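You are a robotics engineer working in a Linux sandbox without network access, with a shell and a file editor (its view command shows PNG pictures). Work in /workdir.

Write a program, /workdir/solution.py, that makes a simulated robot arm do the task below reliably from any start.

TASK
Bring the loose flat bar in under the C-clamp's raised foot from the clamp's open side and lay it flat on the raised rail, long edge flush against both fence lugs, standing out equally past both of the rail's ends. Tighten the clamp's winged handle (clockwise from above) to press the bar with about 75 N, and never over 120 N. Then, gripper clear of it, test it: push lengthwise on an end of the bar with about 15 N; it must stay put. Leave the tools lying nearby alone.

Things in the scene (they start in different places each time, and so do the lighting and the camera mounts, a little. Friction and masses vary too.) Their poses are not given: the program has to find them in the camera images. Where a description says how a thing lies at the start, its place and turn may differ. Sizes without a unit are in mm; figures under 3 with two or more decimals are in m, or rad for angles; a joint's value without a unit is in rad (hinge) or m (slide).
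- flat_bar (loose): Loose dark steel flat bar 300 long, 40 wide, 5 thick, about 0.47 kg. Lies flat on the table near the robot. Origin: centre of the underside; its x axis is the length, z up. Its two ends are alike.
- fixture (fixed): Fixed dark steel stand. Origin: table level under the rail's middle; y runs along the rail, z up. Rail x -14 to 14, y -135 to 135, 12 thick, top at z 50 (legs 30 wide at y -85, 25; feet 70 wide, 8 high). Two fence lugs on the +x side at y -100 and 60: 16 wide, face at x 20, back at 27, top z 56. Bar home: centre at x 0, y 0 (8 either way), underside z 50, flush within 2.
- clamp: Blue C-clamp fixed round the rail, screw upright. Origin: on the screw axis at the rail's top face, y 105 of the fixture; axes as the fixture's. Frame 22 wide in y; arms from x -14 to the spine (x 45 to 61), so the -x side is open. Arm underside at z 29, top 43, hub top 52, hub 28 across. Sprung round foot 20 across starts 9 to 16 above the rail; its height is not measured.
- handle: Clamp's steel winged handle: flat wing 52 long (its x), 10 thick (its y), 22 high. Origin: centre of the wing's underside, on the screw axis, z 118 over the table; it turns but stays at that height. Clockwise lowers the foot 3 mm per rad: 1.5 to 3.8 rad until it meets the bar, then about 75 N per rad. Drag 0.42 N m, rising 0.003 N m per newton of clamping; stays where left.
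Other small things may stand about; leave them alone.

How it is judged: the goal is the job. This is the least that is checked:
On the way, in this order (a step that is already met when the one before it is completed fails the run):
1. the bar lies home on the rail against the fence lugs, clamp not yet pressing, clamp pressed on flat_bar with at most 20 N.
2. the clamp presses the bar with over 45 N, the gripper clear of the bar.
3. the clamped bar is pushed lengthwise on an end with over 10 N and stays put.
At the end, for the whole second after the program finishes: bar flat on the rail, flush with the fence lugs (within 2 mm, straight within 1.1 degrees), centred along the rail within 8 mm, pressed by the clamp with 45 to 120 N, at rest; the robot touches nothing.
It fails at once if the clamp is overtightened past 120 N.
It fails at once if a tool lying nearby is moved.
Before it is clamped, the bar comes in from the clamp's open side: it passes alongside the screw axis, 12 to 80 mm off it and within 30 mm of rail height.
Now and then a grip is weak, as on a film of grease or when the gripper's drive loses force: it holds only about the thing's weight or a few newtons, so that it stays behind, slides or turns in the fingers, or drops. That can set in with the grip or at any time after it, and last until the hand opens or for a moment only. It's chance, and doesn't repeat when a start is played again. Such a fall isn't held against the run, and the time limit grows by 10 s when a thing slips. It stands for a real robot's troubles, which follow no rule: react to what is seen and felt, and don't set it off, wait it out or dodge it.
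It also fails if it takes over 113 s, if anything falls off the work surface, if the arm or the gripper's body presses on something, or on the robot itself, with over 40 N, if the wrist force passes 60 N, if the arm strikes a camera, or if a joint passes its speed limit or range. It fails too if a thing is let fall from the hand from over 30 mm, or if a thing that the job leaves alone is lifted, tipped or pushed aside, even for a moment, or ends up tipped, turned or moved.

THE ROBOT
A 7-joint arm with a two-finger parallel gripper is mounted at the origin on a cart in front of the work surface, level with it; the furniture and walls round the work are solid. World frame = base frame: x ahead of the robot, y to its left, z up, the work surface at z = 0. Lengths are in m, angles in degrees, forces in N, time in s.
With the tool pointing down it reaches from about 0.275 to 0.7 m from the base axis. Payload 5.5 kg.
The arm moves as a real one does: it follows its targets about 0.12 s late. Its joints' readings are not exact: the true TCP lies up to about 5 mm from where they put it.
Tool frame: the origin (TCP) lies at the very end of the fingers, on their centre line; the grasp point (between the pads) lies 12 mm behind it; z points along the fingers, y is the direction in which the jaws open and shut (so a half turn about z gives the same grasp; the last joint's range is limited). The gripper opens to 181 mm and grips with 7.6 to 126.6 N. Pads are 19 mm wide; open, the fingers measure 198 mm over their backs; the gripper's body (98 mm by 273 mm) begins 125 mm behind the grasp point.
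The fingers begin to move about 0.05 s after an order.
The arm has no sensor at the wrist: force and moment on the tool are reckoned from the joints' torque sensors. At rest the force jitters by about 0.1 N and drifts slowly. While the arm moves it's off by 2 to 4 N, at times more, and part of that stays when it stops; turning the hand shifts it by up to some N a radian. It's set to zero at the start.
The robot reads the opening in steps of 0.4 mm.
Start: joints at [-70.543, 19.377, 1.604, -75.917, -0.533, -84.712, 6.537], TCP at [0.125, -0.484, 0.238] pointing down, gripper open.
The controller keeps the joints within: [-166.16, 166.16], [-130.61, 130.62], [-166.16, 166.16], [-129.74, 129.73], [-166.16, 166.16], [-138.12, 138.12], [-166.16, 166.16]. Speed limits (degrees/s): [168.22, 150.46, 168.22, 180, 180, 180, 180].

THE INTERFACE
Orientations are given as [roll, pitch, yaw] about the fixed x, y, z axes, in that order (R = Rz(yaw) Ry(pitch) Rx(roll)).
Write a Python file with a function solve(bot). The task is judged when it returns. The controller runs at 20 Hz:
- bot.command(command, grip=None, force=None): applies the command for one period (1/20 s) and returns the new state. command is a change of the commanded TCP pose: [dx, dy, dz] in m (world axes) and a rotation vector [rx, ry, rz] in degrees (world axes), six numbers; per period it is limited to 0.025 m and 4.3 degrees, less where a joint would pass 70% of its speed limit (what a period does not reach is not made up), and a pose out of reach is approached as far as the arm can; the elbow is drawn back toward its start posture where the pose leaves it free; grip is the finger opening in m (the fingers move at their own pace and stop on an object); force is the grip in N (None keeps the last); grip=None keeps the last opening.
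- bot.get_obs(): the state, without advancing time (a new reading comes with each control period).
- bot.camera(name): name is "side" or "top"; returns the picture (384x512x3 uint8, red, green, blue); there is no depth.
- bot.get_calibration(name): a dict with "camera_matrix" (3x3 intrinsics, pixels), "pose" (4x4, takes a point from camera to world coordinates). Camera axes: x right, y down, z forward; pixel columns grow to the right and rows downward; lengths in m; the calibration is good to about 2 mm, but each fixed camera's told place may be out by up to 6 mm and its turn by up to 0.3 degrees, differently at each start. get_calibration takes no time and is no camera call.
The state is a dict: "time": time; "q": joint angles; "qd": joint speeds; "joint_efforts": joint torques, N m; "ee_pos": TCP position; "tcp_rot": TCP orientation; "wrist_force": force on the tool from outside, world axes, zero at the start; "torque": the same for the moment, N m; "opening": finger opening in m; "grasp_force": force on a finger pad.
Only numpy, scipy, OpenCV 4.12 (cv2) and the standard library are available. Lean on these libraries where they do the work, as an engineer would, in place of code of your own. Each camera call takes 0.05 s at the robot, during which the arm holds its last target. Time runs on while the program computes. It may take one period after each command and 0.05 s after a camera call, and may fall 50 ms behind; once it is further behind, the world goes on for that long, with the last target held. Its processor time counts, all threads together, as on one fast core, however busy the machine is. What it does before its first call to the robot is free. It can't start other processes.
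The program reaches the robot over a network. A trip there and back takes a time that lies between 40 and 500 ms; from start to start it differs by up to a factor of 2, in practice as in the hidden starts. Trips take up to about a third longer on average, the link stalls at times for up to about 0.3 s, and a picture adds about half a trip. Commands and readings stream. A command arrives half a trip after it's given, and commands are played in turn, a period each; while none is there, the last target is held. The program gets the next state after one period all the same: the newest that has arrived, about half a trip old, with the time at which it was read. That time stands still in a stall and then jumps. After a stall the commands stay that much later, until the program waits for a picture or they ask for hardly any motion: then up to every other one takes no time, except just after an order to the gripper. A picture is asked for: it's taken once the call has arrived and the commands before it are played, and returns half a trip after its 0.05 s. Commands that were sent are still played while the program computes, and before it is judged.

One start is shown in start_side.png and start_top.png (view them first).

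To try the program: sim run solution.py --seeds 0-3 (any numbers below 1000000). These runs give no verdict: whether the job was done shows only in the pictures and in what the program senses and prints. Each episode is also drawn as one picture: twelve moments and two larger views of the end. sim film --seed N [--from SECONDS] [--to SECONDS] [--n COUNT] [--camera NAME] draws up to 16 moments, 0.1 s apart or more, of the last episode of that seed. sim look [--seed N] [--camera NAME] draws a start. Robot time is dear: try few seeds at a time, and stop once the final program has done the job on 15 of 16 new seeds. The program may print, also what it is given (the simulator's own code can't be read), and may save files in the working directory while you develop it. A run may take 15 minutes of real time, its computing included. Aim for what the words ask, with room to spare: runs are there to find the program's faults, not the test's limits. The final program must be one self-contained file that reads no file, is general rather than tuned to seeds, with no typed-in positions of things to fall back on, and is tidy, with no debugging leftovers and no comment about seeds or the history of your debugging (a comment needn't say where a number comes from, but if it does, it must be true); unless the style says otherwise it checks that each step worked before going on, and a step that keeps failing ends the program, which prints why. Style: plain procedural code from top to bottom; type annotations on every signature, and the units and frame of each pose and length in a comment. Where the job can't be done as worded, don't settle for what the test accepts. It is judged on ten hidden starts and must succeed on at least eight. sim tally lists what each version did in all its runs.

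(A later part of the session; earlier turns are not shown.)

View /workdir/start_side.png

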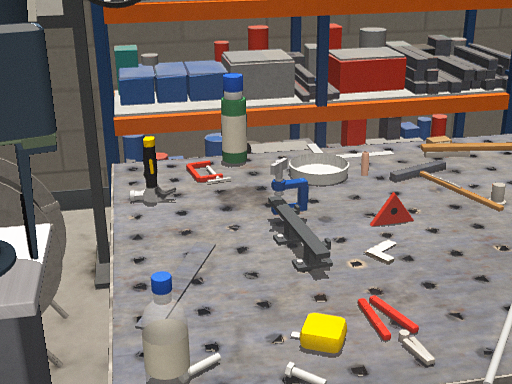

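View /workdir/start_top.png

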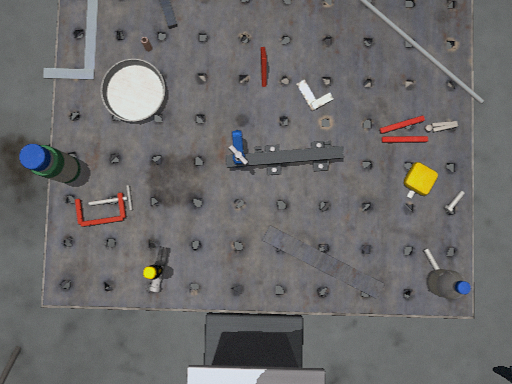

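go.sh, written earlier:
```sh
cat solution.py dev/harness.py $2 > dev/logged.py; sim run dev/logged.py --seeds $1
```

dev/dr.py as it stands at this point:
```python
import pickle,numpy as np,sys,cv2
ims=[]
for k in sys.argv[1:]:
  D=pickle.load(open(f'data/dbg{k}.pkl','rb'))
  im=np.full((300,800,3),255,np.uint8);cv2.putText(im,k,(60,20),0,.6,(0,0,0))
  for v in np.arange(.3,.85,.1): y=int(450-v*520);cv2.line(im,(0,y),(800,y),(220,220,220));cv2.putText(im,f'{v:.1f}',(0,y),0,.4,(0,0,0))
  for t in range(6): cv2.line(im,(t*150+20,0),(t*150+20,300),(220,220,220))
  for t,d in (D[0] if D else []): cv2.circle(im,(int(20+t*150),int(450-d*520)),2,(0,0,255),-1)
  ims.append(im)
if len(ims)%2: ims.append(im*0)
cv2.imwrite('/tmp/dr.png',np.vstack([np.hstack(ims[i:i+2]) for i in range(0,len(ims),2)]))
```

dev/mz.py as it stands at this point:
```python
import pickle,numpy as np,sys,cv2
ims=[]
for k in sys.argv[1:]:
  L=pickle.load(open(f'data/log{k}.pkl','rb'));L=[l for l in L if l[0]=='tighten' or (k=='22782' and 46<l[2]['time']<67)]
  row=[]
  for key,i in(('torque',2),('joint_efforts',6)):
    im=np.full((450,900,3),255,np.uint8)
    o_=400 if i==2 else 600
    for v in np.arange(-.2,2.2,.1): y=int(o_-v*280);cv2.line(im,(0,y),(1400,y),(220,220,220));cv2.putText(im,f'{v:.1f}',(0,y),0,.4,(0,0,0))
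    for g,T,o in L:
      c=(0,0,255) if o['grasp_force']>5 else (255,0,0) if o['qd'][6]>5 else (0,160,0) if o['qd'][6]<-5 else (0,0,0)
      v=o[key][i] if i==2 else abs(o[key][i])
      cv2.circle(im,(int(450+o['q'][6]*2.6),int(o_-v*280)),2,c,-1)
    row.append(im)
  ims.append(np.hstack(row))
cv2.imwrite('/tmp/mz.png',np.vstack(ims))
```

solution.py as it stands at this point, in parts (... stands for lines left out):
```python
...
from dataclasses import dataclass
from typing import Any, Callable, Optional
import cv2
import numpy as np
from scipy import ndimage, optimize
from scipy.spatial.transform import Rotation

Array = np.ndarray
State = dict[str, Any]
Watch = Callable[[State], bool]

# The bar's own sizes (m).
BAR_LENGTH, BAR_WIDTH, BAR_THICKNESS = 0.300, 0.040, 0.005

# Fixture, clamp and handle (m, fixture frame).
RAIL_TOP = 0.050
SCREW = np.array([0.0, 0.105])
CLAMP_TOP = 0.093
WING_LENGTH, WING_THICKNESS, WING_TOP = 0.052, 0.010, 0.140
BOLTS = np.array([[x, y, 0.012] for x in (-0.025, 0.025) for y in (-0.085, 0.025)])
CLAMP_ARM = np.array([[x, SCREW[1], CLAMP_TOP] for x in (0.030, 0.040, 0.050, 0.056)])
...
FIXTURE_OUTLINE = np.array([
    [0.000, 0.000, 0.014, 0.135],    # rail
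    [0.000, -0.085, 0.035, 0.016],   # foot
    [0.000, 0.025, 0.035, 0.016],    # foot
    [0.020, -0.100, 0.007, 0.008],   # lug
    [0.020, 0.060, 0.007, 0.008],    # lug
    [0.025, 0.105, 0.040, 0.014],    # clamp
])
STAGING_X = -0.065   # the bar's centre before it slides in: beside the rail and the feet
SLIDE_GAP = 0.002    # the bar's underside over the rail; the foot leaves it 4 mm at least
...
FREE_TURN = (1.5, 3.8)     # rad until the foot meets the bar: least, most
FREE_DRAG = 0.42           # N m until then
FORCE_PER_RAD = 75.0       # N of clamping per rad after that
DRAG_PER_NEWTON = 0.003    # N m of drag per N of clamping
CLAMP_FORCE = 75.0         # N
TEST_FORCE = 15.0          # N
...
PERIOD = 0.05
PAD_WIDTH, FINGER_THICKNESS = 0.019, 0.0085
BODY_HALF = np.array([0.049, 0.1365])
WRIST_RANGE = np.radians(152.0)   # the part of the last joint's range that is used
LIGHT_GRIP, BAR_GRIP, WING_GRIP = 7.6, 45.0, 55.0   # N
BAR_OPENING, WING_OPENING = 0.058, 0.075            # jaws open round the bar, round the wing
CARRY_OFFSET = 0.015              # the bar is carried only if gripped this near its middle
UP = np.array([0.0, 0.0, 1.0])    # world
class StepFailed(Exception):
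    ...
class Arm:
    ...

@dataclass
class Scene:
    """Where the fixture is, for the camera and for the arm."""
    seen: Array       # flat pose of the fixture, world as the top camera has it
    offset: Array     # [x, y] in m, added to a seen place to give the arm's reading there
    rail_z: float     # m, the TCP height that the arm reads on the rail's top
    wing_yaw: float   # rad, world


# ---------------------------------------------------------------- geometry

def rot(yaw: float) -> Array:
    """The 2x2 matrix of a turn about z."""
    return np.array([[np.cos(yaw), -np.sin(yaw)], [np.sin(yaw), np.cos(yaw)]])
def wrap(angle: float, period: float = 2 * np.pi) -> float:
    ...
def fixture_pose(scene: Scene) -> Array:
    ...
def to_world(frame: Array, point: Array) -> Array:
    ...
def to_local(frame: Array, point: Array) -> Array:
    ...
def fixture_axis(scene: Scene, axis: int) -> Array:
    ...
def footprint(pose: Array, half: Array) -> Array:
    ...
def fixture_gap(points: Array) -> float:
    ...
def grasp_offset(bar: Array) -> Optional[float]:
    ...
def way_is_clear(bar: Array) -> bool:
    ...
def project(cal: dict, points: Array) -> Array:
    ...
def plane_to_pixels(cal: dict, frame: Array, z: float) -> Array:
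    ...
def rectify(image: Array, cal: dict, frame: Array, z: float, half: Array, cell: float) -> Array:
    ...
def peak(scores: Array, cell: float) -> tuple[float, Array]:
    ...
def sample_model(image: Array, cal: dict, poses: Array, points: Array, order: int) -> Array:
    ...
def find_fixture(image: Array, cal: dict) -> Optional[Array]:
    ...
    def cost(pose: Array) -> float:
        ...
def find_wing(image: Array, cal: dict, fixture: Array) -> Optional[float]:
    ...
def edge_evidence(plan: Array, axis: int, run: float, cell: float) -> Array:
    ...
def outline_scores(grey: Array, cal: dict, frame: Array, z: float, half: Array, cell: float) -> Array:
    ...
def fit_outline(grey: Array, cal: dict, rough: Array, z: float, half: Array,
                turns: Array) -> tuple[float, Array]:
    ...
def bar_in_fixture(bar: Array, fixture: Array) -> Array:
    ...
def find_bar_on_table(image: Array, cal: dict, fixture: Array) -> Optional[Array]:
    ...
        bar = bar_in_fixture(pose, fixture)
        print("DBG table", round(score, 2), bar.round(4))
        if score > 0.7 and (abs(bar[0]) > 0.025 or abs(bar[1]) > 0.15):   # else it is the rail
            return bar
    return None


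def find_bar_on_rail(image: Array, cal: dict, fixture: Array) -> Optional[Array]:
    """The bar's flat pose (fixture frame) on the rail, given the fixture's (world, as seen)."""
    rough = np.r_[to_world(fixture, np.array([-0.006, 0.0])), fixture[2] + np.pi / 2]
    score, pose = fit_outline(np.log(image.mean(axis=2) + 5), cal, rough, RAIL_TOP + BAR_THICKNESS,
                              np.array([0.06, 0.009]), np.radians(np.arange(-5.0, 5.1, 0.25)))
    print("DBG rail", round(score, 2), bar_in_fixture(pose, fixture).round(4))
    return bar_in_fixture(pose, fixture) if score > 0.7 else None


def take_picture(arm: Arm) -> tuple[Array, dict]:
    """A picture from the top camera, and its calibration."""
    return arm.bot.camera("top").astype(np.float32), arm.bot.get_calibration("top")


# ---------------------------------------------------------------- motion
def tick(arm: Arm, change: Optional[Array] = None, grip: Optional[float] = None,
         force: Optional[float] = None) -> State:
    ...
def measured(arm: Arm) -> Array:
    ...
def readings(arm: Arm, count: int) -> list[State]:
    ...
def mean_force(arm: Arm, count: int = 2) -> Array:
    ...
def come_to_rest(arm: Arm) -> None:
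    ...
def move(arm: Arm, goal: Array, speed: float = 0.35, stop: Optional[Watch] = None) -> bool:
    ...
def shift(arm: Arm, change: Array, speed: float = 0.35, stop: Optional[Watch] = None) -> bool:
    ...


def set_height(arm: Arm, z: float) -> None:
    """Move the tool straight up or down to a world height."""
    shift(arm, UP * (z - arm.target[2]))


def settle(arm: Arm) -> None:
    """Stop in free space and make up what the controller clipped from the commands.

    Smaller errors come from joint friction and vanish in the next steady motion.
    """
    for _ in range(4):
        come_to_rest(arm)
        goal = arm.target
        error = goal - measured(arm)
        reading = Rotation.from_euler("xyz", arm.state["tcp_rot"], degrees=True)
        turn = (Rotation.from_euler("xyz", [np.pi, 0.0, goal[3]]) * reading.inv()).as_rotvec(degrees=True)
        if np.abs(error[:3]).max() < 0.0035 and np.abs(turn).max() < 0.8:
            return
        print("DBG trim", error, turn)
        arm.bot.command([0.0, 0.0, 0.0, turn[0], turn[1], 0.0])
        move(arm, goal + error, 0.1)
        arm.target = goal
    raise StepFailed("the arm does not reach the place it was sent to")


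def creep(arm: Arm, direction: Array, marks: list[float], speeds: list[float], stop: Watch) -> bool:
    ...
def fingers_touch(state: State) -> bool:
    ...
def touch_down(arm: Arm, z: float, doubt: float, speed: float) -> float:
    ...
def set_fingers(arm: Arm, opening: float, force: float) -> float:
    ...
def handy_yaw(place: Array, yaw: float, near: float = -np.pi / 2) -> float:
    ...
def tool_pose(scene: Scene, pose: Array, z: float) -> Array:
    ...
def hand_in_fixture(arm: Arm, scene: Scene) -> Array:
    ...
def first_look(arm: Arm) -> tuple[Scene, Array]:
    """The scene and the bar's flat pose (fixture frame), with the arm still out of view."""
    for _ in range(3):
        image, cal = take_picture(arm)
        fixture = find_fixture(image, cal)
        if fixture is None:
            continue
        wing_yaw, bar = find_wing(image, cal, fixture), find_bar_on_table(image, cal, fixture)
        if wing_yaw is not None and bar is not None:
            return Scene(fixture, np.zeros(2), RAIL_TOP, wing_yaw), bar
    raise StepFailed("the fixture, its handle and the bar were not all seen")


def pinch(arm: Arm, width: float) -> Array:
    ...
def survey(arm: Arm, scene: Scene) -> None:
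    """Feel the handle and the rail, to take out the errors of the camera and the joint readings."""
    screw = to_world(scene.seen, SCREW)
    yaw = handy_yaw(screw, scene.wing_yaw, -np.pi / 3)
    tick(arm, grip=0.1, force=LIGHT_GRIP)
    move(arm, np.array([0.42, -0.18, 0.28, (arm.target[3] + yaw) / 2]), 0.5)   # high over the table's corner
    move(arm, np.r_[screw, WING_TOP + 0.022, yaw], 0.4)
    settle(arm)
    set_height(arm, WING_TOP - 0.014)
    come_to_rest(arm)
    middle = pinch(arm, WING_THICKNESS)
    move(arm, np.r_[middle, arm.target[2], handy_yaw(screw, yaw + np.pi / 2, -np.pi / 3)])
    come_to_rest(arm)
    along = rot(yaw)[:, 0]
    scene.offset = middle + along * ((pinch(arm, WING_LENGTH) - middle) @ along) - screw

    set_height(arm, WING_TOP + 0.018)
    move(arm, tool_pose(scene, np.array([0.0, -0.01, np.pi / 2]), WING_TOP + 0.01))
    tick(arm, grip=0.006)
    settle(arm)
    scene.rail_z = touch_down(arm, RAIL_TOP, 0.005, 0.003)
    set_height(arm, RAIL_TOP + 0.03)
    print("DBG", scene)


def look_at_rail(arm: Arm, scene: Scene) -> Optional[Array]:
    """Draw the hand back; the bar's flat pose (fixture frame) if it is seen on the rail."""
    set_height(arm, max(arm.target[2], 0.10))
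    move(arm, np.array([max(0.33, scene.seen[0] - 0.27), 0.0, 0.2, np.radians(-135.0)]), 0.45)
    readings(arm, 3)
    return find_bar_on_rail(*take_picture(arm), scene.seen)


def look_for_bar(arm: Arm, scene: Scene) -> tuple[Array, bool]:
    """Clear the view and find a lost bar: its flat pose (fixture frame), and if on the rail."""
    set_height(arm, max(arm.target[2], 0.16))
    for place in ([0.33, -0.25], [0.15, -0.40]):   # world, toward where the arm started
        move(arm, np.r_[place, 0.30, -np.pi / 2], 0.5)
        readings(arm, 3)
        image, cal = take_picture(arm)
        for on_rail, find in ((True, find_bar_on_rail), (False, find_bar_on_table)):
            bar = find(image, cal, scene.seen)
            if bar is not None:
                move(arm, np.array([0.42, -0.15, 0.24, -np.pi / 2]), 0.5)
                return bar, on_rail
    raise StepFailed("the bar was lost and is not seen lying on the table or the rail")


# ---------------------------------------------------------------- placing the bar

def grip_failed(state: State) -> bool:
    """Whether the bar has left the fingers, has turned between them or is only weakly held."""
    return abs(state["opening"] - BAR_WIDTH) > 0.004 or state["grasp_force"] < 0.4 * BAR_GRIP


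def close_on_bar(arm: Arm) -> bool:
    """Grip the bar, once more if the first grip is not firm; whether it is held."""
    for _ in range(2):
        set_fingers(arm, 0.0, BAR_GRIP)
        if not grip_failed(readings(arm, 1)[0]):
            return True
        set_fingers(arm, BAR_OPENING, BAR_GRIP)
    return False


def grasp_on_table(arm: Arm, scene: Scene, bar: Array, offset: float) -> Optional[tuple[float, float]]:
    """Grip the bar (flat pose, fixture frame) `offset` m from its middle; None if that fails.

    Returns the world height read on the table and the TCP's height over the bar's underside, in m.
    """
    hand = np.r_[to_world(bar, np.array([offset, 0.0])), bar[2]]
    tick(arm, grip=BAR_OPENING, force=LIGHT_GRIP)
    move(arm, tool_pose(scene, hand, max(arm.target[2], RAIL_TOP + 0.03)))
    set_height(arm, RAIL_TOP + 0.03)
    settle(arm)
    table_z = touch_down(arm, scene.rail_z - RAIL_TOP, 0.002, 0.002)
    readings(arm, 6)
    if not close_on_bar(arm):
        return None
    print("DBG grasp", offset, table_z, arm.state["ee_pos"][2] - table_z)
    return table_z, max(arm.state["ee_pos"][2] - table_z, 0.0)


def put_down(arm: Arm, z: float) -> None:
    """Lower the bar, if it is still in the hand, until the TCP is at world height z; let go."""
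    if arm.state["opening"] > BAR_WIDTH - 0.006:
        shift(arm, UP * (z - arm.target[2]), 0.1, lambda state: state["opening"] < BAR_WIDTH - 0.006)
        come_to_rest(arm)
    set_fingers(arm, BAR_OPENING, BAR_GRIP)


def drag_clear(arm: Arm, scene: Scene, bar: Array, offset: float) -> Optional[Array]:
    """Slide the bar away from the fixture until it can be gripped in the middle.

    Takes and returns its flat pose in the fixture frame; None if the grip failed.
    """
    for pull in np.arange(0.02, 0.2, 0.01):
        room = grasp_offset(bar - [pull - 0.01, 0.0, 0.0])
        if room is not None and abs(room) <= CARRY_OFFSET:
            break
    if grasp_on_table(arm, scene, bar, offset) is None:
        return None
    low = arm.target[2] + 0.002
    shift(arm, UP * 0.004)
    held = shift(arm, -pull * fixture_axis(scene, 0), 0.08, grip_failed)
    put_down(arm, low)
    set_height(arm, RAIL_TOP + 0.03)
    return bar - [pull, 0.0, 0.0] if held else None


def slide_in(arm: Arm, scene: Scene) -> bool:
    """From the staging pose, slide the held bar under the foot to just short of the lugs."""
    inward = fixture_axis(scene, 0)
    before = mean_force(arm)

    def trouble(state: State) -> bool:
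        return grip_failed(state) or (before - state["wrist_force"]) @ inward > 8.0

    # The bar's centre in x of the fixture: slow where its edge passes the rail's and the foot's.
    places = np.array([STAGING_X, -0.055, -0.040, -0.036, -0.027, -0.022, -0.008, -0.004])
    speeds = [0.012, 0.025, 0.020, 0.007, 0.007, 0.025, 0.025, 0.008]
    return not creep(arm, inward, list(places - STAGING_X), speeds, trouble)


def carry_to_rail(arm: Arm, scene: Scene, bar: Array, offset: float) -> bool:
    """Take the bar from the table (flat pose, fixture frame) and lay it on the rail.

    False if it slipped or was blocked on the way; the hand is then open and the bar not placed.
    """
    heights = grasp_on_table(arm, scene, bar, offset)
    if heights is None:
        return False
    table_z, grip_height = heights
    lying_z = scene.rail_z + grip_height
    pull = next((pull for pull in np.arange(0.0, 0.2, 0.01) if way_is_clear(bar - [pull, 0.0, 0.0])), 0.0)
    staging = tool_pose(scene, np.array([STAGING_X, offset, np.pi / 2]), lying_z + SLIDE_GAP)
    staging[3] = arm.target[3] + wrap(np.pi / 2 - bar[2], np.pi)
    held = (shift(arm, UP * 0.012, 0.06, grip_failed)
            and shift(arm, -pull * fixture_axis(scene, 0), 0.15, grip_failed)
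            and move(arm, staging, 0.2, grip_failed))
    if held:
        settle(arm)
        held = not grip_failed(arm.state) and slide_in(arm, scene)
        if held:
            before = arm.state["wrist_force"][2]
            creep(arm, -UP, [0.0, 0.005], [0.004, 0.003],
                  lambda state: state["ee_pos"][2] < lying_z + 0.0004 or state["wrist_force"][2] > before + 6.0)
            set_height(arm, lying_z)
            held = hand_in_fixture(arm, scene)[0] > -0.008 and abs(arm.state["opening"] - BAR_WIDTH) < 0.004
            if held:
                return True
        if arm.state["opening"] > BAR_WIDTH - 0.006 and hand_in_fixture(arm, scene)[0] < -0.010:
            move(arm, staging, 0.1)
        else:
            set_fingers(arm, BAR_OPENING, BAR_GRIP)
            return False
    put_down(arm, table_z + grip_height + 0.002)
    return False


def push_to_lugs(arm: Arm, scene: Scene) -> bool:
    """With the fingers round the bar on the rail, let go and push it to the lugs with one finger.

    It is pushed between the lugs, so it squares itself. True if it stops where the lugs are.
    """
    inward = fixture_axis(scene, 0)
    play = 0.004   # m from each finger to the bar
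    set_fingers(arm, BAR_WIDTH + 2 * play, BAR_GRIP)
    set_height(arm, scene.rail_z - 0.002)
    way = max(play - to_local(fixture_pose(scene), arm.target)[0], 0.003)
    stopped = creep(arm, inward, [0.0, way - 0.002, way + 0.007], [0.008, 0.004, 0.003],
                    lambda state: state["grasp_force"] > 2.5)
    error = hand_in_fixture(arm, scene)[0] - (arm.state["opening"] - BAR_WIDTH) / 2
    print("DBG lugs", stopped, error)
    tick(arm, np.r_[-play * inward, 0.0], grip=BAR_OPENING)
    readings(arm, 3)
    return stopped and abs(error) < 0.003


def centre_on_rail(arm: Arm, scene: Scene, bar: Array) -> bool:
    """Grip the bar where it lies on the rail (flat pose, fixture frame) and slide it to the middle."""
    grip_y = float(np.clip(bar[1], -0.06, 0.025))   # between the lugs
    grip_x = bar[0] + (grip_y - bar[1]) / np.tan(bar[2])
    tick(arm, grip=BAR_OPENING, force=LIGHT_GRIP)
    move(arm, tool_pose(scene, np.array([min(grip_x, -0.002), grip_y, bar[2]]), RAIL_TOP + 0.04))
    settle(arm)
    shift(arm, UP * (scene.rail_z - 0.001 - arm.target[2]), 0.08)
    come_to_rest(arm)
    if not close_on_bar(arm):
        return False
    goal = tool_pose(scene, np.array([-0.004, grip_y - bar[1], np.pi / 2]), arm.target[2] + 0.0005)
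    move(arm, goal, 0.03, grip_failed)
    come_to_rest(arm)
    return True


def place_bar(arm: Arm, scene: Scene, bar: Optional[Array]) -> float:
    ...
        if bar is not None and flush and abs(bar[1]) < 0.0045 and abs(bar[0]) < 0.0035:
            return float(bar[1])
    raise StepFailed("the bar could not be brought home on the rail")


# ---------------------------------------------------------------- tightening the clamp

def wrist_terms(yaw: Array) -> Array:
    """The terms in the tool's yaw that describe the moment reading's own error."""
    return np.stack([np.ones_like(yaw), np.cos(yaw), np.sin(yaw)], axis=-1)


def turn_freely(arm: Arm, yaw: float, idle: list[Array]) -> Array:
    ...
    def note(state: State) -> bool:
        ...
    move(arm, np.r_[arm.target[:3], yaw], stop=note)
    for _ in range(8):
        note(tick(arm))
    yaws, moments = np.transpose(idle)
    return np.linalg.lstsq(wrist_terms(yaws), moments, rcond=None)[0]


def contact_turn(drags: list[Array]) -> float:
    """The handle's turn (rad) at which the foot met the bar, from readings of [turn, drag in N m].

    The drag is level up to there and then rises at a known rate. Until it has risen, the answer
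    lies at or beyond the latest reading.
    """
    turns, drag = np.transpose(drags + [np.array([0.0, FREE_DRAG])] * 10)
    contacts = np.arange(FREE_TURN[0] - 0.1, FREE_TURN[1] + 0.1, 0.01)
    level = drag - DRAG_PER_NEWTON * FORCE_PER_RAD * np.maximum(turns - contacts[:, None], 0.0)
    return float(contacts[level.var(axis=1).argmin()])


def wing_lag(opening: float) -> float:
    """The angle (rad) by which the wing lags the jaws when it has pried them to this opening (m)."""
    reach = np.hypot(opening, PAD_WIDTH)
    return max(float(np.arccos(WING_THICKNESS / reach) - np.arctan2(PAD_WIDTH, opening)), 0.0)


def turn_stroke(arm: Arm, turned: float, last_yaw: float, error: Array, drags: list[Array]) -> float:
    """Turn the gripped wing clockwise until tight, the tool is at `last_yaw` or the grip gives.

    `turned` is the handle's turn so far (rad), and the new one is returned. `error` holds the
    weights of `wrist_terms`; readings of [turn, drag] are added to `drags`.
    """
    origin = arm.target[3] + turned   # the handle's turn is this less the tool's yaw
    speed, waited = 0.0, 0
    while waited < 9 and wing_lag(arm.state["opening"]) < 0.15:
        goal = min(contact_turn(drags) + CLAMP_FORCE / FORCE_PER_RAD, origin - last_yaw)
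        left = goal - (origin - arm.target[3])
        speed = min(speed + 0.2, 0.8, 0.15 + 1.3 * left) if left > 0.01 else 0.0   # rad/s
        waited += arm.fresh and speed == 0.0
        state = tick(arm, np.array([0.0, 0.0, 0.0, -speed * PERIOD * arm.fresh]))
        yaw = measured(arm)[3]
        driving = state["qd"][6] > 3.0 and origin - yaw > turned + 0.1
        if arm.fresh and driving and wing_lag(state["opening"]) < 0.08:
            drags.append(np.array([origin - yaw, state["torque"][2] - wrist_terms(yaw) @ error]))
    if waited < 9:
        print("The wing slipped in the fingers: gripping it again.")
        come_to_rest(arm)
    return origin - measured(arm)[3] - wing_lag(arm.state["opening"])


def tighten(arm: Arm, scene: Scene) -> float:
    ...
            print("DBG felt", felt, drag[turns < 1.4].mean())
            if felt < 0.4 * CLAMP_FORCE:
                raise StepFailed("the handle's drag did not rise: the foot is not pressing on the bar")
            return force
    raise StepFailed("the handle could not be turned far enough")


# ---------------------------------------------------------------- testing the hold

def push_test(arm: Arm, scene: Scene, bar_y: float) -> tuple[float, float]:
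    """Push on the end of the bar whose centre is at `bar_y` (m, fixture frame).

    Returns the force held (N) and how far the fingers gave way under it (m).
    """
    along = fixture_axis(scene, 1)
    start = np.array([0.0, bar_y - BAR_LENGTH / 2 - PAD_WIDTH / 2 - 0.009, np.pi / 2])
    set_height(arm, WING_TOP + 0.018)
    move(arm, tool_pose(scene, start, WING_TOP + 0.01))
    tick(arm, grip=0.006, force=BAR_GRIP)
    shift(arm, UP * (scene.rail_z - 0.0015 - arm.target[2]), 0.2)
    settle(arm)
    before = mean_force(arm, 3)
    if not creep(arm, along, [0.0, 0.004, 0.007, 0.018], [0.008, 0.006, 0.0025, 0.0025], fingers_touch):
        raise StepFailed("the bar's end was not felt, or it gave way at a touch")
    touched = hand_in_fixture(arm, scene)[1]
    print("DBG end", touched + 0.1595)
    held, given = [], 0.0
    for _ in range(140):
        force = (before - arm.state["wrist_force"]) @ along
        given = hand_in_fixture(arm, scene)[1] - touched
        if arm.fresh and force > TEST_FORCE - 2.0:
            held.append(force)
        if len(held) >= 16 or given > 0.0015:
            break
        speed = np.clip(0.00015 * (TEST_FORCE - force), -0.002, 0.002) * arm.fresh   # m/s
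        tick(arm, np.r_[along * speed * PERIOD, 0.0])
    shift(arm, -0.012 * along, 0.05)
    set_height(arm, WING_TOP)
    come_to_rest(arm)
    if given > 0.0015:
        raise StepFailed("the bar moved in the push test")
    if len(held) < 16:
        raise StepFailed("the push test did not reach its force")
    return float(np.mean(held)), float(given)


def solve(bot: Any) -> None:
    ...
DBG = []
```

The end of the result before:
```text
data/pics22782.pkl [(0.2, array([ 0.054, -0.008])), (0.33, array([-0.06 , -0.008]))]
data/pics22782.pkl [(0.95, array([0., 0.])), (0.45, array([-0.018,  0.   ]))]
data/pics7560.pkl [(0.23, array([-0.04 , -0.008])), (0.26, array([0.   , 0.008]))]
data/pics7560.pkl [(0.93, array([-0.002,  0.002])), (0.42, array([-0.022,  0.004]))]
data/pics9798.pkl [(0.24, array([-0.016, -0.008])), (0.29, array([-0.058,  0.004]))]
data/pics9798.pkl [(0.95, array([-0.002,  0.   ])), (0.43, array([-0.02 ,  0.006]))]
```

```bash
cd /workdir; python3 - <<'E'
s=open('solution.py').read()
def cut(a,b,new):
    global s
    i=s.index(a);j=s.index(b,i);s=s[:i]+new+s[j:]
def rep(a,b):
    global s
    assert s.count(a)==1,(a,s.count(a));s=s.replace(a,b)
rep('''    wing_yaw: float   # rad, world
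''','''    wing_yaw: float   # rad, world, before the handle is turned
    texture: Array    # the bar's markings as first seen, in cells of TEXTURE_CELL
''')
rep('''UP = np''','''GRIP_LEVER = 0.275                # from the point that the moment is read about to the pads
HOVER_Z = WING_TOP + 0.02         # world height at which the fingertips clear the handle
UP = np''')
rep('''BAR_LENGTH, BAR_WIDTH, BAR_THICKNESS = 0.300, 0.040, 0.005
''','''BAR_LENGTH, BAR_WIDTH, BAR_THICKNESS = 0.300, 0.040, 0.005
TEXTURE_CELL = 0.0015   # m, the grid on which its markings are matched
''')
cut('def find_bar_on_rail(','def take_picture(','''def markings(image: Array, cal: dict, frame: Array, z: float, half: Array) -> Array:
    """Plan view (as `rectify`) of the small changes of hue, which shadows hardly alter."""
    hue = rectify(np.log((image[..., 0] + 5) / (image[..., 2] + 5)), cal, frame, z, half, TEXTURE_CELL)
    plain = cv2.erode((np.abs(hue - np.median(hue[::4, ::4])) < 0.5).astype(np.float32), np.ones((5, 5)))
    level = cv2.blur(hue * plain, (33, 1)) / (cv2.blur(plain, (33, 1)) + 1e-3)
    return cv2.GaussianBlur((hue - level) * plain, (0, 0), 1.0)


def match_bar(image: Array, cal: dict, scene: Scene, centre: Array, z: float, half: Array,
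              yaws: Array) -> tuple[float, Array]:
    """Score (1 at best) and flat pose (fixture frame) of the bar, known by its markings.

    It is sought with its top at world height z and at the world `yaws`, within `half` m along
    and across it of `centre` (world, as seen). Its long edges then fix the yaw and the side.
    """
    size = (np.array(scene.texture.shape[::-1]) - 1) / 2 * TEXTURE_CELL
    best, rough = -np.inf, np.zeros(3)
    for yaw in yaws:
        frame = np.r_[centre, yaw]
        plan = markings(image, cal, frame, z, size + half)
        for texture in (scene.texture, cv2.flip(scene.texture, -1)):
            score, place = peak(cv2.matchTemplate(plan, texture, cv2.TM_CCOEFF_NORMED), TEXTURE_CELL)
            if score > best:
                best, rough = score, np.r_[to_world(frame, place), yaw]
    _, pose = fit_outline(np.log(image.mean(axis=2) + 5), cal, rough, z, np.array([0.001, 0.003]),
                          np.radians(np.arange(-1.5, 1.6, 0.25)))
    print("DBG match", z, round(best, 2), bar_in_fixture(rough, scene.seen).round(4), bar_in_fixture(pose, scene.seen).round(4))
    return best, bar_in_fixture(pose, scene.seen)


def find_bar_on_rail(image: Array, cal: dict, scene: Scene) -> Optional[Array]:
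    """The bar's flat pose (fixture frame) if it lies on the rail."""
    score, bar = match_bar(image, cal, scene, scene.seen[:2], RAIL_TOP + BAR_THICKNESS, np.array([0.09, 0.03]),
                           scene.seen[2] + np.radians(np.arange(80.0, 100.1, 1.0)))
    return bar if score > 0.6 and abs(bar[0]) < 0.018 else None


def find_fallen_bar(image: Array, cal: dict, scene: Scene) -> Optional[Array]:
    """The bar's flat pose (fixture frame) on the table, flat or with an edge on the fixture's feet."""
    score, bar = match_bar(image, cal, scene, to_world(scene.seen, np.array([-0.12, 0.0])), BAR_THICKNESS,
                           np.array([0.3, 0.2]), scene.seen[2] + np.radians(np.arange(20.0, 160.1, 2.0)))
    if score < 0.6:
        bar = find_bar_on_table(image, cal, scene.seen)
    return bar


''')
rep('''            return Scene(fixture, np.zeros(2), RAIL_TOP, wing_yaw), bar
''','''            texture = markings(image, cal, np.r_[to_world(fixture, bar[:2]), fixture[2] + bar[2]],
                               BAR_THICKNESS, np.array([0.144, 0.015]))
            return Scene(fixture, np.zeros(2), RAIL_TOP, wing_yaw, texture), bar
''')
rep('print("DBG", scene)','print("DBG", scene.seen, scene.offset, scene.rail_z)')
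rep("np.r_[screw, WING_TOP + 0.022, yaw]","np.r_[screw, HOVER_Z, yaw]")
rep('''    set_height(arm, WING_TOP + 0.018)
    move(arm, tool_pose(scene, np.array([0.0, -0.01, np.pi / 2]), WING_TOP + 0.01))
''','''    travel(arm, tool_pose(scene, np.array([0.0, -0.01, np.pi / 2]), HOVER_Z))
''')
rep('''    set_height(arm, RAIL_TOP + 0.03)
    print(''','''    print(''')
rep('''def settle(arm''','''def travel(arm: Arm, goal: Array) -> None:
    """Move to a tool pose by way of a height that clears the clamp's handle."""
    set_height(arm, max(arm.target[2], HOVER_Z))
    move(arm, np.r_[goal[:2], HOVER_Z, goal[3]], 0.4)
    set_height(arm, goal[2])


def settle(arm''')
rep('''    shift(arm, UP * (z - arm.target[2]))
''','''    if abs(z - arm.target[2]) > 1e-4:
        shift(arm, UP * (z - arm.target[2]))
''')
rep("find_bar_on_rail(*take_picture(arm), scene.seen)","find_bar_on_rail(*take_picture(arm), scene)")
rep("(False, find_bar_on_table)):\n            bar = find(image, cal, scene.seen)","(False, find_fallen_bar)):\n            bar = find(image, cal, scene)")
rep("max(arm.target[2], 0.16)","max(arm.target[2], HOVER_Z)")
rep('''    tick(arm, grip=BAR_OPENING, force=LIGHT_GRIP)
    move(arm, tool_pose(scene, hand, max(arm.target[2], RAIL_TOP + 0.03)))
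    set_height(arm, RAIL_TOP + 0.03)
''','''    tick(arm, np.r_[UP * 0.003, 0.0], grip=BAR_OPENING, force=LIGHT_GRIP)
    travel(arm, tool_pose(scene, hand, RAIL_TOP + 0.02))
''')
rep('''    put_down(arm, low)
    set_height(arm, RAIL_TOP + 0.03)
''','''    put_down(arm, low)
''')
cut('def grip_failed(','def close_on_bar','''def bar_lost(state: State) -> bool:
    """Whether the bar has left the fingers or has turned between them."""
    return abs(state["opening"] - BAR_WIDTH) > 0.004


def grip_failed(state: State) -> bool:
    """Whether the bar is lost or only weakly held."""
    return bar_lost(state) or state["grasp_force"] < 0.4 * BAR_GRIP


''')
cut('def slide_in(','def push_to_lugs(','''def slide_in(arm: Arm, scene: Scene) -> bool:
    """From the staging pose, slide the held bar under the foot and down on to the rail.

    It ends just short of the lugs. False if it is blocked or lost before the rail can carry it.
    """
    inward = fixture_axis(scene, 0)
    before = mean_force(arm)

    def trouble(state: State) -> bool:
        return bar_lost(state) or (before - state["wrist_force"]) @ inward > 8.0

    # Marks for the bar's centre in x of the fixture: slow where its edge passes the rail's and the foot's.
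    marks = np.array([STAGING_X, -0.055, -0.040, -0.036, -0.027, -0.022]) - STAGING_X
    if creep(arm, inward, list(marks), [0.012, 0.025, 0.020, 0.007, 0.007, 0.02], trouble):
        return False
    sloping = 0.018 * inward - (SLIDE_GAP - 0.0003) * UP
    creep(arm, sloping / 0.018, [0.0, 0.012, 0.018], [0.02, 0.02, 0.008], bar_lost)
    readings(arm, 6)
    return hand_in_fixture(arm, scene)[0] > -0.011 and not bar_lost(arm.state)


def carry_to_rail(arm: Arm, scene: Scene, bar: Array, offset: float) -> bool:
    """Take the bar from the table (flat pose, fixture frame) and lay it on the rail.

    False if it slipped or was blocked on the way; the hand is then open and the bar not placed.
    """
    heights = grasp_on_table(arm, scene, bar, offset)
    if heights is None:
        return False
    table_z, grip_height = heights
    pull = next((pull for pull in np.arange(0.0, 0.2, 0.01) if way_is_clear(bar - [pull, 0.0, 0.0])), 0.0)
    staging = tool_pose(scene, np.array([STAGING_X, offset, np.pi / 2]), scene.rail_z + grip_height + SLIDE_GAP)
    staging[3] = arm.target[3] + np.pi / 2 - bar[2]
    if (shift(arm, UP * 0.012, 0.06, grip_failed)
            and shift(arm, -pull * fixture_axis(scene, 0), 0.15, grip_failed)
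            and move(arm, staging, 0.2, grip_failed)):
        settle(arm)
        if not grip_failed(arm.state):
            if slide_in(arm, scene):
                return True
            if still_in_hand(arm.state):
                move(arm, staging, 0.1)
    put_down(arm, table_z + grip_height + 0.0035)
    return False


''')
cut('def put_down(','def drag_clear','''def still_in_hand(state: State) -> bool:
    """Whether the bar, squarely or not, still keeps the fingers apart."""
    return state["opening"] > BAR_WIDTH - 0.004


def put_down(arm: Arm, z: float) -> None:
    """Lower the bar, if it is still in the hand, until the TCP is at world height z; let go."""
    if still_in_hand(arm.state):
        shift(arm, UP * (z - arm.target[2]), 0.08, lambda state: not still_in_hand(state))
        come_to_rest(arm)
    set_fingers(arm, BAR_OPENING, BAR_GRIP)


''')
rep('''    move(arm, tool_pose(scene, np.array([min(grip_x, -0.002), grip_y, bar[2]]), RAIL_TOP + 0.04))
''','''    travel(arm, tool_pose(scene, np.array([min(grip_x, -0.002), grip_y, bar[2]]), RAIL_TOP + 0.02))
''')
cut('def wrist_terms(','def contact_turn','''def wrist_reading(arm: Arm) -> Array:
    """[force x, y, z (N, world), moment about z (N m), five terms that their errors follow].

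    The moments are taken about the pads. The errors change with the tool's yaw, and the one in
    the moment about z comes with bending moments, which the gripped wing hardly causes.
    """
    yaw, force = measured(arm)[3], arm.state["wrist_force"]
    lever = Rotation.from_euler("xyz", arm.state["tcp_rot"], degrees=True).apply([0.0, 0.0, GRIP_LEVER])
    moment = arm.state["torque"] - np.cross(lever, force)
    return np.r_[force, moment[2], 1.0, np.cos(yaw), np.sin(yaw), moment[:2] @ rot(yaw)]


def turn_freely(arm: Arm, yaw: float, idle: list[Array]) -> Array:
    """Turn the open hand round the wing to a world yaw, and learn the errors of `wrist_reading`.

    Readings on the way are added to `idle`. Returns the weights (5x4) of the terms in the errors.
    """
    def note(state: State) -> bool:
        if arm.fresh and not fingers_touch(state):
            idle.append(wrist_reading(arm))
        return False

    move(arm, np.r_[arm.target[:3], yaw], stop=note)
    for _ in range(5):
        note(tick(arm))
    errors, terms = np.array(idle)[:, :4], np.array(idle)[:, 4:]
    weights = np.zeros((5, 4))
    weights[:3, :3] = np.linalg.lstsq(terms[:, :3], errors[:, :3], rcond=None)[0]
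    ridge = len(idle) * np.diag([0.0, 0.0, 0.0, 0.05, 0.05]) ** 2   # N m of true bending to allow for
    weights[:, 3] = np.linalg.solve(terms.T @ terms + ridge, terms.T @ errors[:, 3])
    return weights


''')
cut('def contact_turn','def wing_lag','''def contact_turn(drags: list[Array]) -> float:
    """The handle's turn (rad) at which the foot met the bar, from readings of [turn, drag in N m].

    The drag is level up to there and then rises at a known rate. Until it has risen, the answer
    lies near the latest reading or beyond it.
    """
    turns, drag = np.transpose([np.array([0.0, FREE_DRAG])] * 10 + drags)
    contacts = np.arange(FREE_TURN[1] + 0.1, FREE_TURN[0] - 0.2, -0.01)
    level = drag - DRAG_PER_NEWTON * FORCE_PER_RAD * np.maximum(turns - contacts[:, None], 0.0)
    return float(contacts[level.var(axis=1).argmin()])


''')
cut('def turn_stroke(','# ---------------------------------------------------------------- testing','''def turn_stroke(arm: Arm, turned: float, last_yaw: float, weights: Array, drags: list[Array]) -> float:
    """Turn the gripped wing clockwise until tight, the tool is at `last_yaw` or the grip gives.

    The hand yields to side loads and lets go at the end. `turned` is the handle's turn so far
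    (rad), and the new one is returned. Readings of [turn, drag] are added to `drags`.
    """
    origin = arm.target[3] + turned   # the handle's turn is this less the tool's yaw
    start, centre = turned, arm.target[:3]
    load, speed, ending = np.zeros(4), 0.0, 0
    while ending < 6 or (ending < 40 and arm.state["opening"] < WING_OPENING - 0.01):
        goal = min(contact_turn(drags) + CLAMP_FORCE / FORCE_PER_RAD, origin - last_yaw)
        left = goal - (origin - arm.target[3])
        if ending == 0 and wing_lag(arm.state["opening"]) > 0.15:
            print("The wing slipped in the fingers.")
            left = 0.0
        if ending or left < 0.01:
            ending += 1
            tick(arm, grip=WING_OPENING if ending == 4 else None)
        elif arm.fresh:
            speed = min(speed + 0.2, 0.8, 0.3 + 1.2 * left)   # rad/s
            give = np.clip(load[:3] * [1.5e-4, 1.5e-4, 0.7e-4], -0.003, 0.003) * PERIOD   # m/s per N
            give = np.clip(arm.target[:3] + give, centre - 0.004, centre + 0.004) - arm.target[:3]
            tick(arm, np.r_[give, -speed * PERIOD])
        else:
            tick(arm)
        reading, lag = wrist_reading(arm), wing_lag(arm.state["opening"])
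        load = reading[:4] - reading[4:] @ weights
        turned = max(turned, origin - measured(arm)[3] - lag)
        DBG2.append((turned, *load, lag, arm.state["torque"][2]))
        if arm.fresh and arm.state["qd"][6] > 5.0 and lag < 0.08 and turned > start + 0.1:
            drags.append(np.array([turned, load[3]]))
    return turned


def tighten(arm: Arm, scene: Scene) -> float:
    """Turn the handle until the foot presses with CLAMP_FORCE; the force reckoned, in N."""
    screw = to_world(fixture_pose(scene), SCREW)
    bearing = np.arctan2(screw[1], screw[0])
    first_yaw, last_yaw = bearing + WRIST_RANGE, bearing - WRIST_RANGE   # the wrist's clockwise run
    tick(arm, grip=WING_OPENING, force=WING_GRIP)
    travel(arm, np.r_[screw, HOVER_Z, last_yaw])
    settle(arm)
    grip_place = np.r_[screw, WING_TOP - 0.016 + scene.rail_z - RAIL_TOP]
    set_height(arm, grip_place[2])
    readings(arm, 5)
    idle, drags, turned = [], [], 0.0
    for _ in range(7):
        yaw = first_yaw - (first_yaw - (scene.wing_yaw - turned)) % np.pi
        if drags and yaw - np.pi - last_yaw > contact_turn(drags) + CLAMP_FORCE / FORCE_PER_RAD - turned + 0.5:
            yaw -= np.pi   # the shorter way back leaves travel enough
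        weights = turn_freely(arm, yaw, idle)
        if abs(set_fingers(arm, 0.0, WING_GRIP) - WING_THICKNESS) < 0.0025:
            turned = turn_stroke(arm, turned, last_yaw, weights, drags)
        if set_fingers(arm, WING_OPENING, WING_GRIP) < WING_LENGTH + 0.01:
            raise StepFailed("the fingers do not let go of the handle")
        force = FORCE_PER_RAD * (turned - contact_turn(drags))
        print("DBG stroke", turned, force, weights[3:, 3])
        if force > CLAMP_FORCE - 10.0:
            DBG.extend([np.array(drags), np.array(DBG2)])
            turns, drag = np.transpose(drags)
            felt = (drag[turns > turns.max() - 0.15].mean() - FREE_DRAG) / DRAG_PER_NEWTON
            print("DBG felt", felt, drag[turns < 1.4].mean())
            if felt < 0.4 * CLAMP_FORCE:
                raise StepFailed("the handle's drag did not rise: the foot is not pressing on the bar")
            return force
    raise StepFailed("the handle could not be turned far enough")


''')
rep('''    set_height(arm, WING_TOP + 0.018)
    move(arm, tool_pose(scene, start, WING_TOP + 0.01))
''','''    travel(arm, tool_pose(scene, start, HOVER_Z))
''')
rep("0.00015 * (TEST","0.00025 * (TEST");rep("TEST_FORCE - 2.0","TEST_FORCE - 1.5")
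rep("    set_height(arm, WING_TOP)\n","    set_height(arm, HOVER_Z)\n")
s+="DBG2 = []\n"
open('solution.py','w').write(s)
E
cat > dev/dr.py <<'E'
import pickle,numpy as np,sys,cv2
ims=[]
for k in sys.argv[1:]:
  D=pickle.load(open(f'data/dbg{k}.pkl','rb'))
  im=np.full((400,900,3),255,np.uint8);cv2.putText(im,k,(60,20),0,.6,(0,0,0))
  for v in np.arange(-.2,.85,.1): y=int(310-v*370);cv2.line(im,(0,y),(900,y),(220,220,220));cv2.putText(im,f'{v:.1f}',(0,y),0,.4,(0,0,0))
  for t in range(6): cv2.line(im,(t*170+20,0),(t*170+20,400),(220,220,220))
  if D:
    for t,d in D[0]: cv2.circle(im,(int(20+t*170),int(310-d*370)),2,(0,0,255),-1)
    for j,c in((1,(0,160,0)),(2,(160,160,0)),(3,(160,0,160))): cv2.polylines(im,[np.c_[20+D[1][:,0]*170,310-D[1][:,j]*3.7].astype(np.int32)],False,c,1,cv2.LINE_AA)
    L=[o for g,T,o in pickle.load(open(f'data/log{k}.pkl','rb')) if g=='tighten' or g=='push_test']
    i=max(i for i,o in enumerate(L) if o['grasp_force']>30)
    z=np.array([o['torque'][2] for o in L[i-5:i+6]]);print(k,z.round(2),'release jump N',((z[1:5].mean()-z[8:].mean()-.42)/.003).round())
  ims.append(im)
if len(ims)%2: ims.append(im*0)
cv2.imwrite('/tmp/dr.png',np.vstack([np.hstack(ims[i:i+2]) for i in range(0,len(ims),2)]))
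E
sh dev/go.sh 0-2;sh dev/go.sh 4; python3 dev/dr.py 9798 7560 70279 29461
```

View /tmp/dr.png

```text
seed 0: ran (66.95 s, 1.23 s of it while the program computed)
  peaks (forces smoothed over 0.04 s; joint_speed as a share of its limit): {'wrist_N': 23.47, 'joint_speed': 0.45}
  printed:
    key 9798
    DBG table 0.99 [-0.2109  0.0779  2.0925]
    DBG [ 6.86808155e-01 -6.54060334e-04 -2.45948679e-01] [-0.00330876  0.00454936] 0.04912325295573733
    DBG grasp 0.0 -0.0006188935314190014 0.0008860115181844302
    DBG lugs True 0.0009948622814969794
    DBG match 0.055 0.86 [-1.5000e-03 -1.5000e-03  1.5882e+00] [-5.0000e-04 -5.0000e-04  1.5708e+00]
    The bar is against the lugs, -0.5 mm from the rail's middle.
    DBG stroke 2.628992847803894 76.4244635852884 [-0.08452138 -0.28484347]
    DBG felt 81.08483330910434 0.44056587060564895
    The clamp presses with about 76 N.
    DBG end -0.0012279461831077587
    The bar stayed put under 14.1 N (the fingers gave 0.3 mm).
seed 1: ran (66.74 s, 1.23 s of it while the program computed)
  peaks (forces smoothed over 0.04 s; joint_speed as a share of its limit): {'wrist_N': 25.45, 'joint_speed': 0.42}
  printed:
    key 7560
    DBG table 1.07 [-0.2443  0.0737  1.9215]
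    DBG [0.6808759  0.08940594 0.22871346] [ 0.00443489 -0.00265128] 0.049122846969345824
    DBG grasp 0.0 -0.000497971516654443 0.001053291011961029
    DBG lugs True 0.0005154217685897486
    DBG match 0.055 0.88 [-2.9000e-03 -1.6000e-03  1.6057e+00] [-2.0000e-03 -6.0000e-04  1.5795e+00]
    The bar is against the lugs, -0.6 mm from the rail's middle.
    DBG stroke 2.997446880498907 -67.69148396258196 [-0.29333883  0.0913184 ]
    DBG stroke 4.242868457990485 85.71513434928512 [-0.28859868  0.08561846]
    DBG felt 91.3205170342388 0.37580763426359726
    The clamp presses with about 86 N.
    DBG end -0.0020293512994045415
    The bar stayed put under 16.8 N (the fingers gave 0.3 mm).
seed 2: ran (65.51 s, 1.26 s of it while the program computed)
  peaks (forces smoothed over 0.04 s; joint_speed as a share of its limit): {'wrist_N': 30.13, 'joint_speed': 0.42}
  printed:
    key 70279
    DBG table 1.26 [-0.0301  0.2428  1.4577]
    DBG [ 0.5262383  -0.12541145 -0.2045264 ] [-0.00282426  0.00190852] 0.049215086523538065
    DBG grasp 0.0 -0.0007762539231909171 -1.3333039192637772e-05
    DBG lugs True 0.0007469476929822709
    DBG match 0.055 0.88 [-1.5000e-03 -0.0000e+00  1.5882e+00] [-5.0000e-04 -0.0000e+00  1.5752e+00]
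    The bar is against the lugs, -0.0 mm from the rail's middle.
    DBG stroke 2.432136057143696 81.16020428577312 [0.01694361 0.22893391]
    DBG felt 88.56430441051106 0.40406970699400363
    The clamp presses with about 81 N.
    DBG end -0.000763866655498685
    The bar stayed put under 14.3 N (the fingers gave 0.3 mm).
seed 0 drawn, picture: /workdir/pics/film_20_0.png
seed 1 drawn, picture: /workdir/pics/film_20_1.png
seed 2 drawn, picture: /workdir/pics/film_20_2.png
3 run
seed 4: ran (72.68 s, 1.1 s of it while the program computed)
  peaks (forces smoothed over 0.04 s; joint_speed as a share of its limit): {'wrist_N': 34.8, 'joint_speed': 0.42}
  printed:
    key 29461
    DBG table 1.13 [-0.1555  0.043   1.7109]
    DBG [ 0.58477567  0.00889045 -0.21687268] [0.00558848 0.00265606] 0.04916063390320918
    DBG grasp -0.027999999999999997 -0.0006046747200074091 0.0006460273531980042
    DBG grasp 0.0 -0.0006524184759587135 1.836476244347976e-05
    DBG lugs True 0.001660970483101337
    DBG match 0.055 0.83 [-1.5000e-03 -0.0000e+00  1.5882e+00] [-5.0000e-04 -0.0000e+00  1.5752e+00]
    The bar is against the lugs, -0.0 mm from the rail's middle.
    DBG stroke 2.508806836212817 79.41051271595737 [0.23037606 0.20103541]
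    DBG felt 86.48427759885729 0.4135121953410268
    The clamp presses with about 79 N.
    DBG end -0.0001864166813898005
    The bar stayed put under 14.0 N (the fingers gave 0.4 mm).
seed 4 drawn, picture: /workdir/pics/film_21_4.png
1 run
9798 [0.74 0.73 0.76 0.75 0.76 0.76 0.43 0.06 0.09 0.11 0.13] release jump N 74.0
7560 [1.32 1.26 1.31 1.31 1.29 1.3  0.55 0.56 0.55 0.57 0.57] release jump N 104.0
70279 [ 0.62  0.61  0.65  0.7   0.71  0.68 -0.09 -0.1  -0.06 -0.08 -0.06] release jump N 104.0
29461 [ 0.66  0.69  0.66  0.69  0.7   0.69 -0.04 -0.02 -0.03 -0.02 -0.02] release jump N 97.0
```

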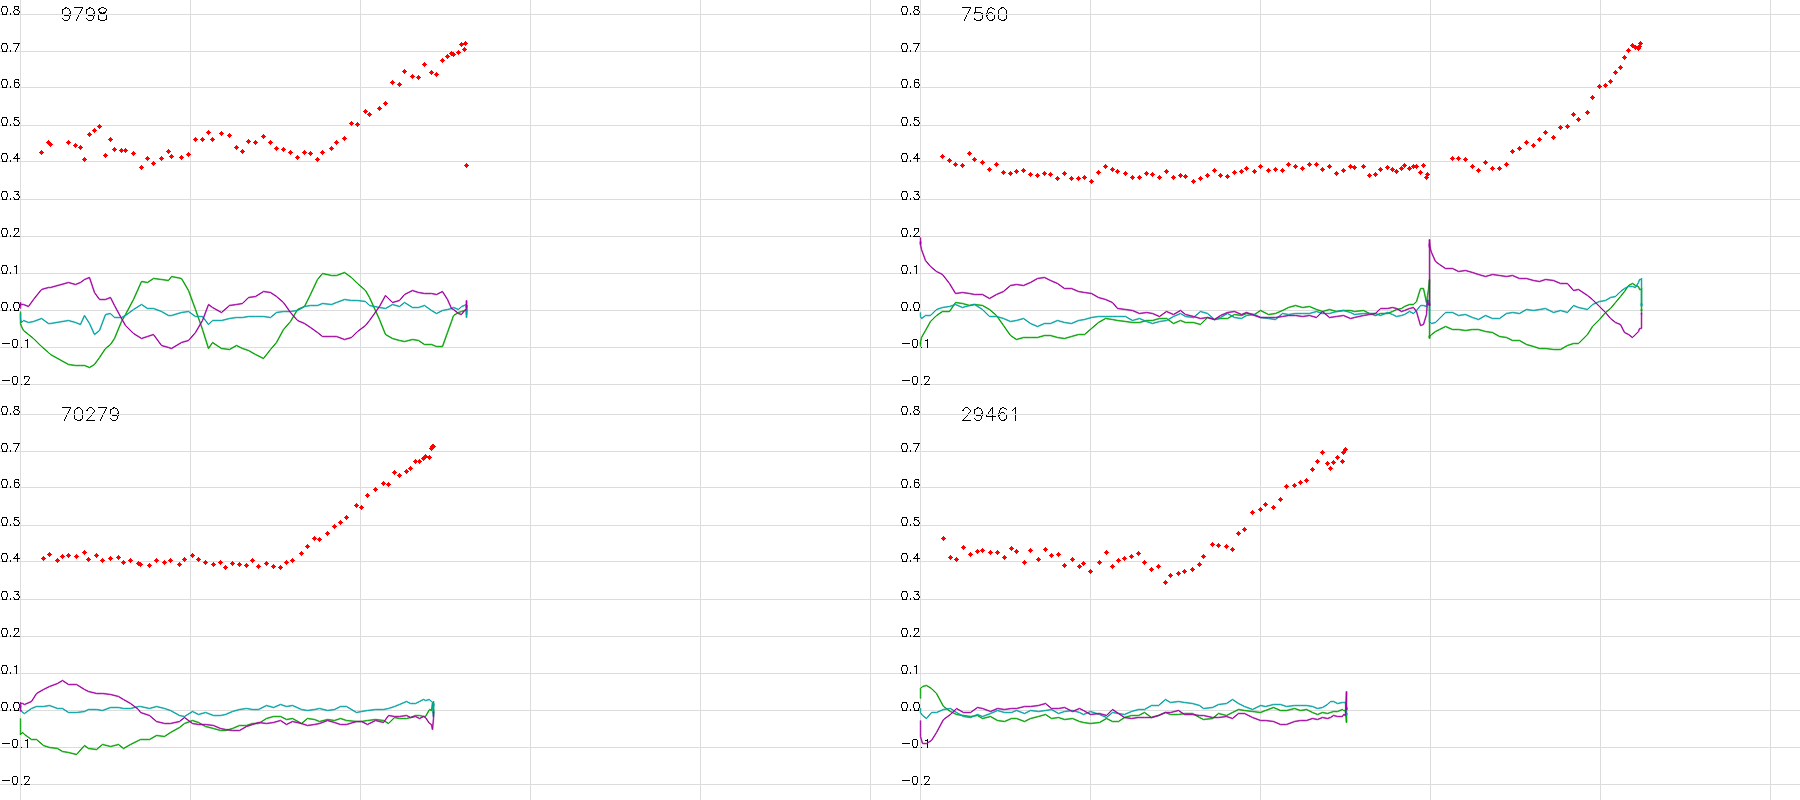

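```bash
cd /workdir; cat > dev/loosen.py <<'E'
_tf=turn_freely;_W=[]
def turn_freely(arm,yaw,idle):
    w=_tf(arm,yaw,idle);_W.append(w);return w
def push_test(arm,scene,bar_y):
    w=_W[-1];set_fingers(arm,0,WING_GRIP);y0=arm.target[3]
    for sg,n in((1,70),(-1,68)):
        for i in range(n):
            r=wrist_reading(arm);load=r[:4]-r[4:]@w
            tick(arm,np.r_[np.clip(load[:3]*[1.5e-4,1.5e-4,.7e-4],-.003,.003)*PERIOD,sg*.02])
            if i%4==0: print(sg,round(y0-measured(arm)[3],2),load.round(2))
    readings(arm,3);set_fingers(arm,WING_OPENING,WING_GRIP)
    along = fixture_axis(scene, 1)
    start = np.array([0.0, bar_y - BAR_LENGTH / 2 - PAD_WIDTH / 2 - 0.006, np.pi / 2])
    travel(arm, tool_pose(scene, start, HOVER_Z));tick(arm, grip=0.006, force=BAR_GRIP)
    shift(arm, UP * (scene.rail_z - 0.0015 - arm.target[2]), 0.2);settle(arm);b=mean_force(arm,3)
    for i in range(140):
        o=tick(arm,np.r_[along*.00012,0]);f=(b-o['wrist_force'])@along;y=hand_in_fixture(arm,scene)[1]+.1595
        if i%4==0 and f>2: print(round(y*1e3,2),round(f,1),round(2*o['grasp_force'],1))
        if f>42 or y>.003:break
    shift(arm,-along*.015);set_height(arm,HOVER_Z);come_to_rest(arm);return 0,0
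E
sh dev/go.sh 2 dev/loosen.py; python3 - <<'E'
import pickle
print([round(2*o['grasp_force'],2) for g,T,o in pickle.load(open('/workdir/data/log70279.pkl','rb')) if g=='push_to_lugs'])
E
```

```text
seed 2: ran (76.21 s, 1.07 s of it while the program computed)
  peaks (forces smoothed over 0.04 s; joint_speed as a share of its limit): {'wrist_N': 31.47, 'joint_speed': 0.42}
  printed:
    key 70279
    DBG table 1.26 [-0.0301  0.2428  1.4577]
    DBG [ 0.5262383  -0.12541145 -0.2045264 ] [-0.00271623  0.00187223] 0.04923731708163937
    DBG grasp 0.0 -0.0008132751239214031 2.024338421823327e-06
    DBG lugs True 0.0006203595838731842
    DBG match 0.055 0.87 [-1.5000e-03 -0.0000e+00  1.5882e+00] [-5.0000e-04 -0.0000e+00  1.5752e+00]
    The bar is against the lugs, -0.0 mm from the rail's middle.
    DBG stroke 2.425217030549574 76.89127729121405 [0.01280648 0.2289607 ]
    DBG felt 73.75580942620758 0.40577133988387376
    The clamp presses with about 77 N.
    1 -0.0 [-2.23  4.39  3.57  0.62]
    1 -0.0 [ 5.35  5.88 -2.47  0.66]
    1 -0.02 [10.41  6.98 -4.5   0.56]
    1 -0.09 [ 8.    5.81 -4.42 -0.23]
    1 -0.17 [ 7.24  4.24 -2.79 -0.27]
    1 -0.25 [ 5.99  4.06 -0.71 -0.3 ]
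    1 -0.33 [ 4.08  3.07  3.17 -0.31]
    1 -0.42 [ 1.76  2.21  3.32 -0.32]
    1 -0.49 [ 2.01  1.63  2.1  -0.33]
    1 -0.57 [ 0.7   2.07  1.74 -0.36]
    1 -0.65 [ 0.91 -0.3   1.72 -0.36]
    1 -0.73 [ 1.3  -1.73  0.58 -0.37]
    1 -0.82 [ 0.71 -1.06  1.3  -0.39]
    1 -0.89 [ 0.27 -2.73  1.25 -0.41]
    1 -0.96 [ 0.38 -1.65  1.32 -0.42]
    1 -1.05 [ 0.13 -1.72  0.76 -0.41]
    1 -1.13 [ 0.37 -2.74  1.12 -0.41]
    1 -1.21 [-0.79 -2.27  0.09 -0.42]
    -1 -1.25 [ 0.15 -3.08 -0.2  -0.43]
    -1 -1.32 [ 1.57 -3.75 -1.6  -0.42]
    -1 -1.37 [ 1.15 -6.03 -1.45 -0.36]
    -1 -1.3 [ 15.26   1.07 -29.2    0.4 ]
    -1 -1.23 [ 13.01   2.23 -18.48   0.43]
    -1 -1.15 [ 3.12  5.13 -7.05  0.43]
    -1 -1.06 [-2.15  5.12  4.79  0.43]
    -1 -0.98 [-4.9   4.83  9.04  0.43]
    -1 -0.91 [-4.17  5.92  8.87  0.4 ]
    -1 -0.83 [-4.75  5.69  5.55  0.41]
    -1 -0.74 [-3.82  5.25  3.61  0.43]
    -1 -0.67 [-1.41  4.42  1.34  0.47]
    -1 -0.59 [ 0.75  3.99 -0.59  0.49]
    -1 -0.51 [ 1.13  4.47 -2.4   0.53]
    -1 -0.43 [ 0.54  4.2  -2.98  0.56]
    -1 -0.35 [ 1.95  2.79 -2.48  0.59]
    -1 -0.27 [ 2.67  3.45 -0.6   0.61]
    -0.65 5.2 5.3
    -0.63 7.5 7.6
    -0.59 9.4 9.3
    -0.55 11.2 11.2
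    -0.5 13.3 13.1
    -0.47 15.4 14.9
    -0.41 17.0 16.7
    -0.38 18.7 18.5
    -0.35 20.5 20.2
    -0.3 22.6 22.2
    -0.27 24.6 23.9
    -0.23 26.0 25.6
    -0.1 27.4 27.3
    0.12 28.7 27.6
    0.81 27.5 27.2
    0.96 27.2 27.1
    1.32 26.9 27.2
    1.69 25.3 25.9
    1.78 25.0 26.2
    2.03 26.8 27.9
    The bar stayed put under 0.0 N (the fingers gave 0.0 mm).
seed 2 drawn, picture: /workdir/pics/film_22_2.png
1 run
[89.96, 89.96, 89.96, 89.96, 89.96, 4.91, 0.0, 0.0, 0.0, 0.0, 0.0, 0.0, 0.0, 0.0, 0.0, 0.0, 0.0, 0.0, 0.0, 0.0, 0.0, 0.0, 0.0, 0.0, 0.0, 0.0, 0.0, 0.0, 0.0, 1.11, 1.16, 1.15, 1.1, 1.11, 1.11, 1.11, 1.11, 0.51, 0.4, 0.24, 0.0, 0.0, 0.53, 0.84, 1.05, 1.19, 1.14, 1.03, 1.01, 1.06, 1.09, 1.12, 1.11, 1.1, 1.1, 1.98, 2.17, 3.26, 4.42, 5.41, 6.41, 7.3, 7.81, 8.95]
```

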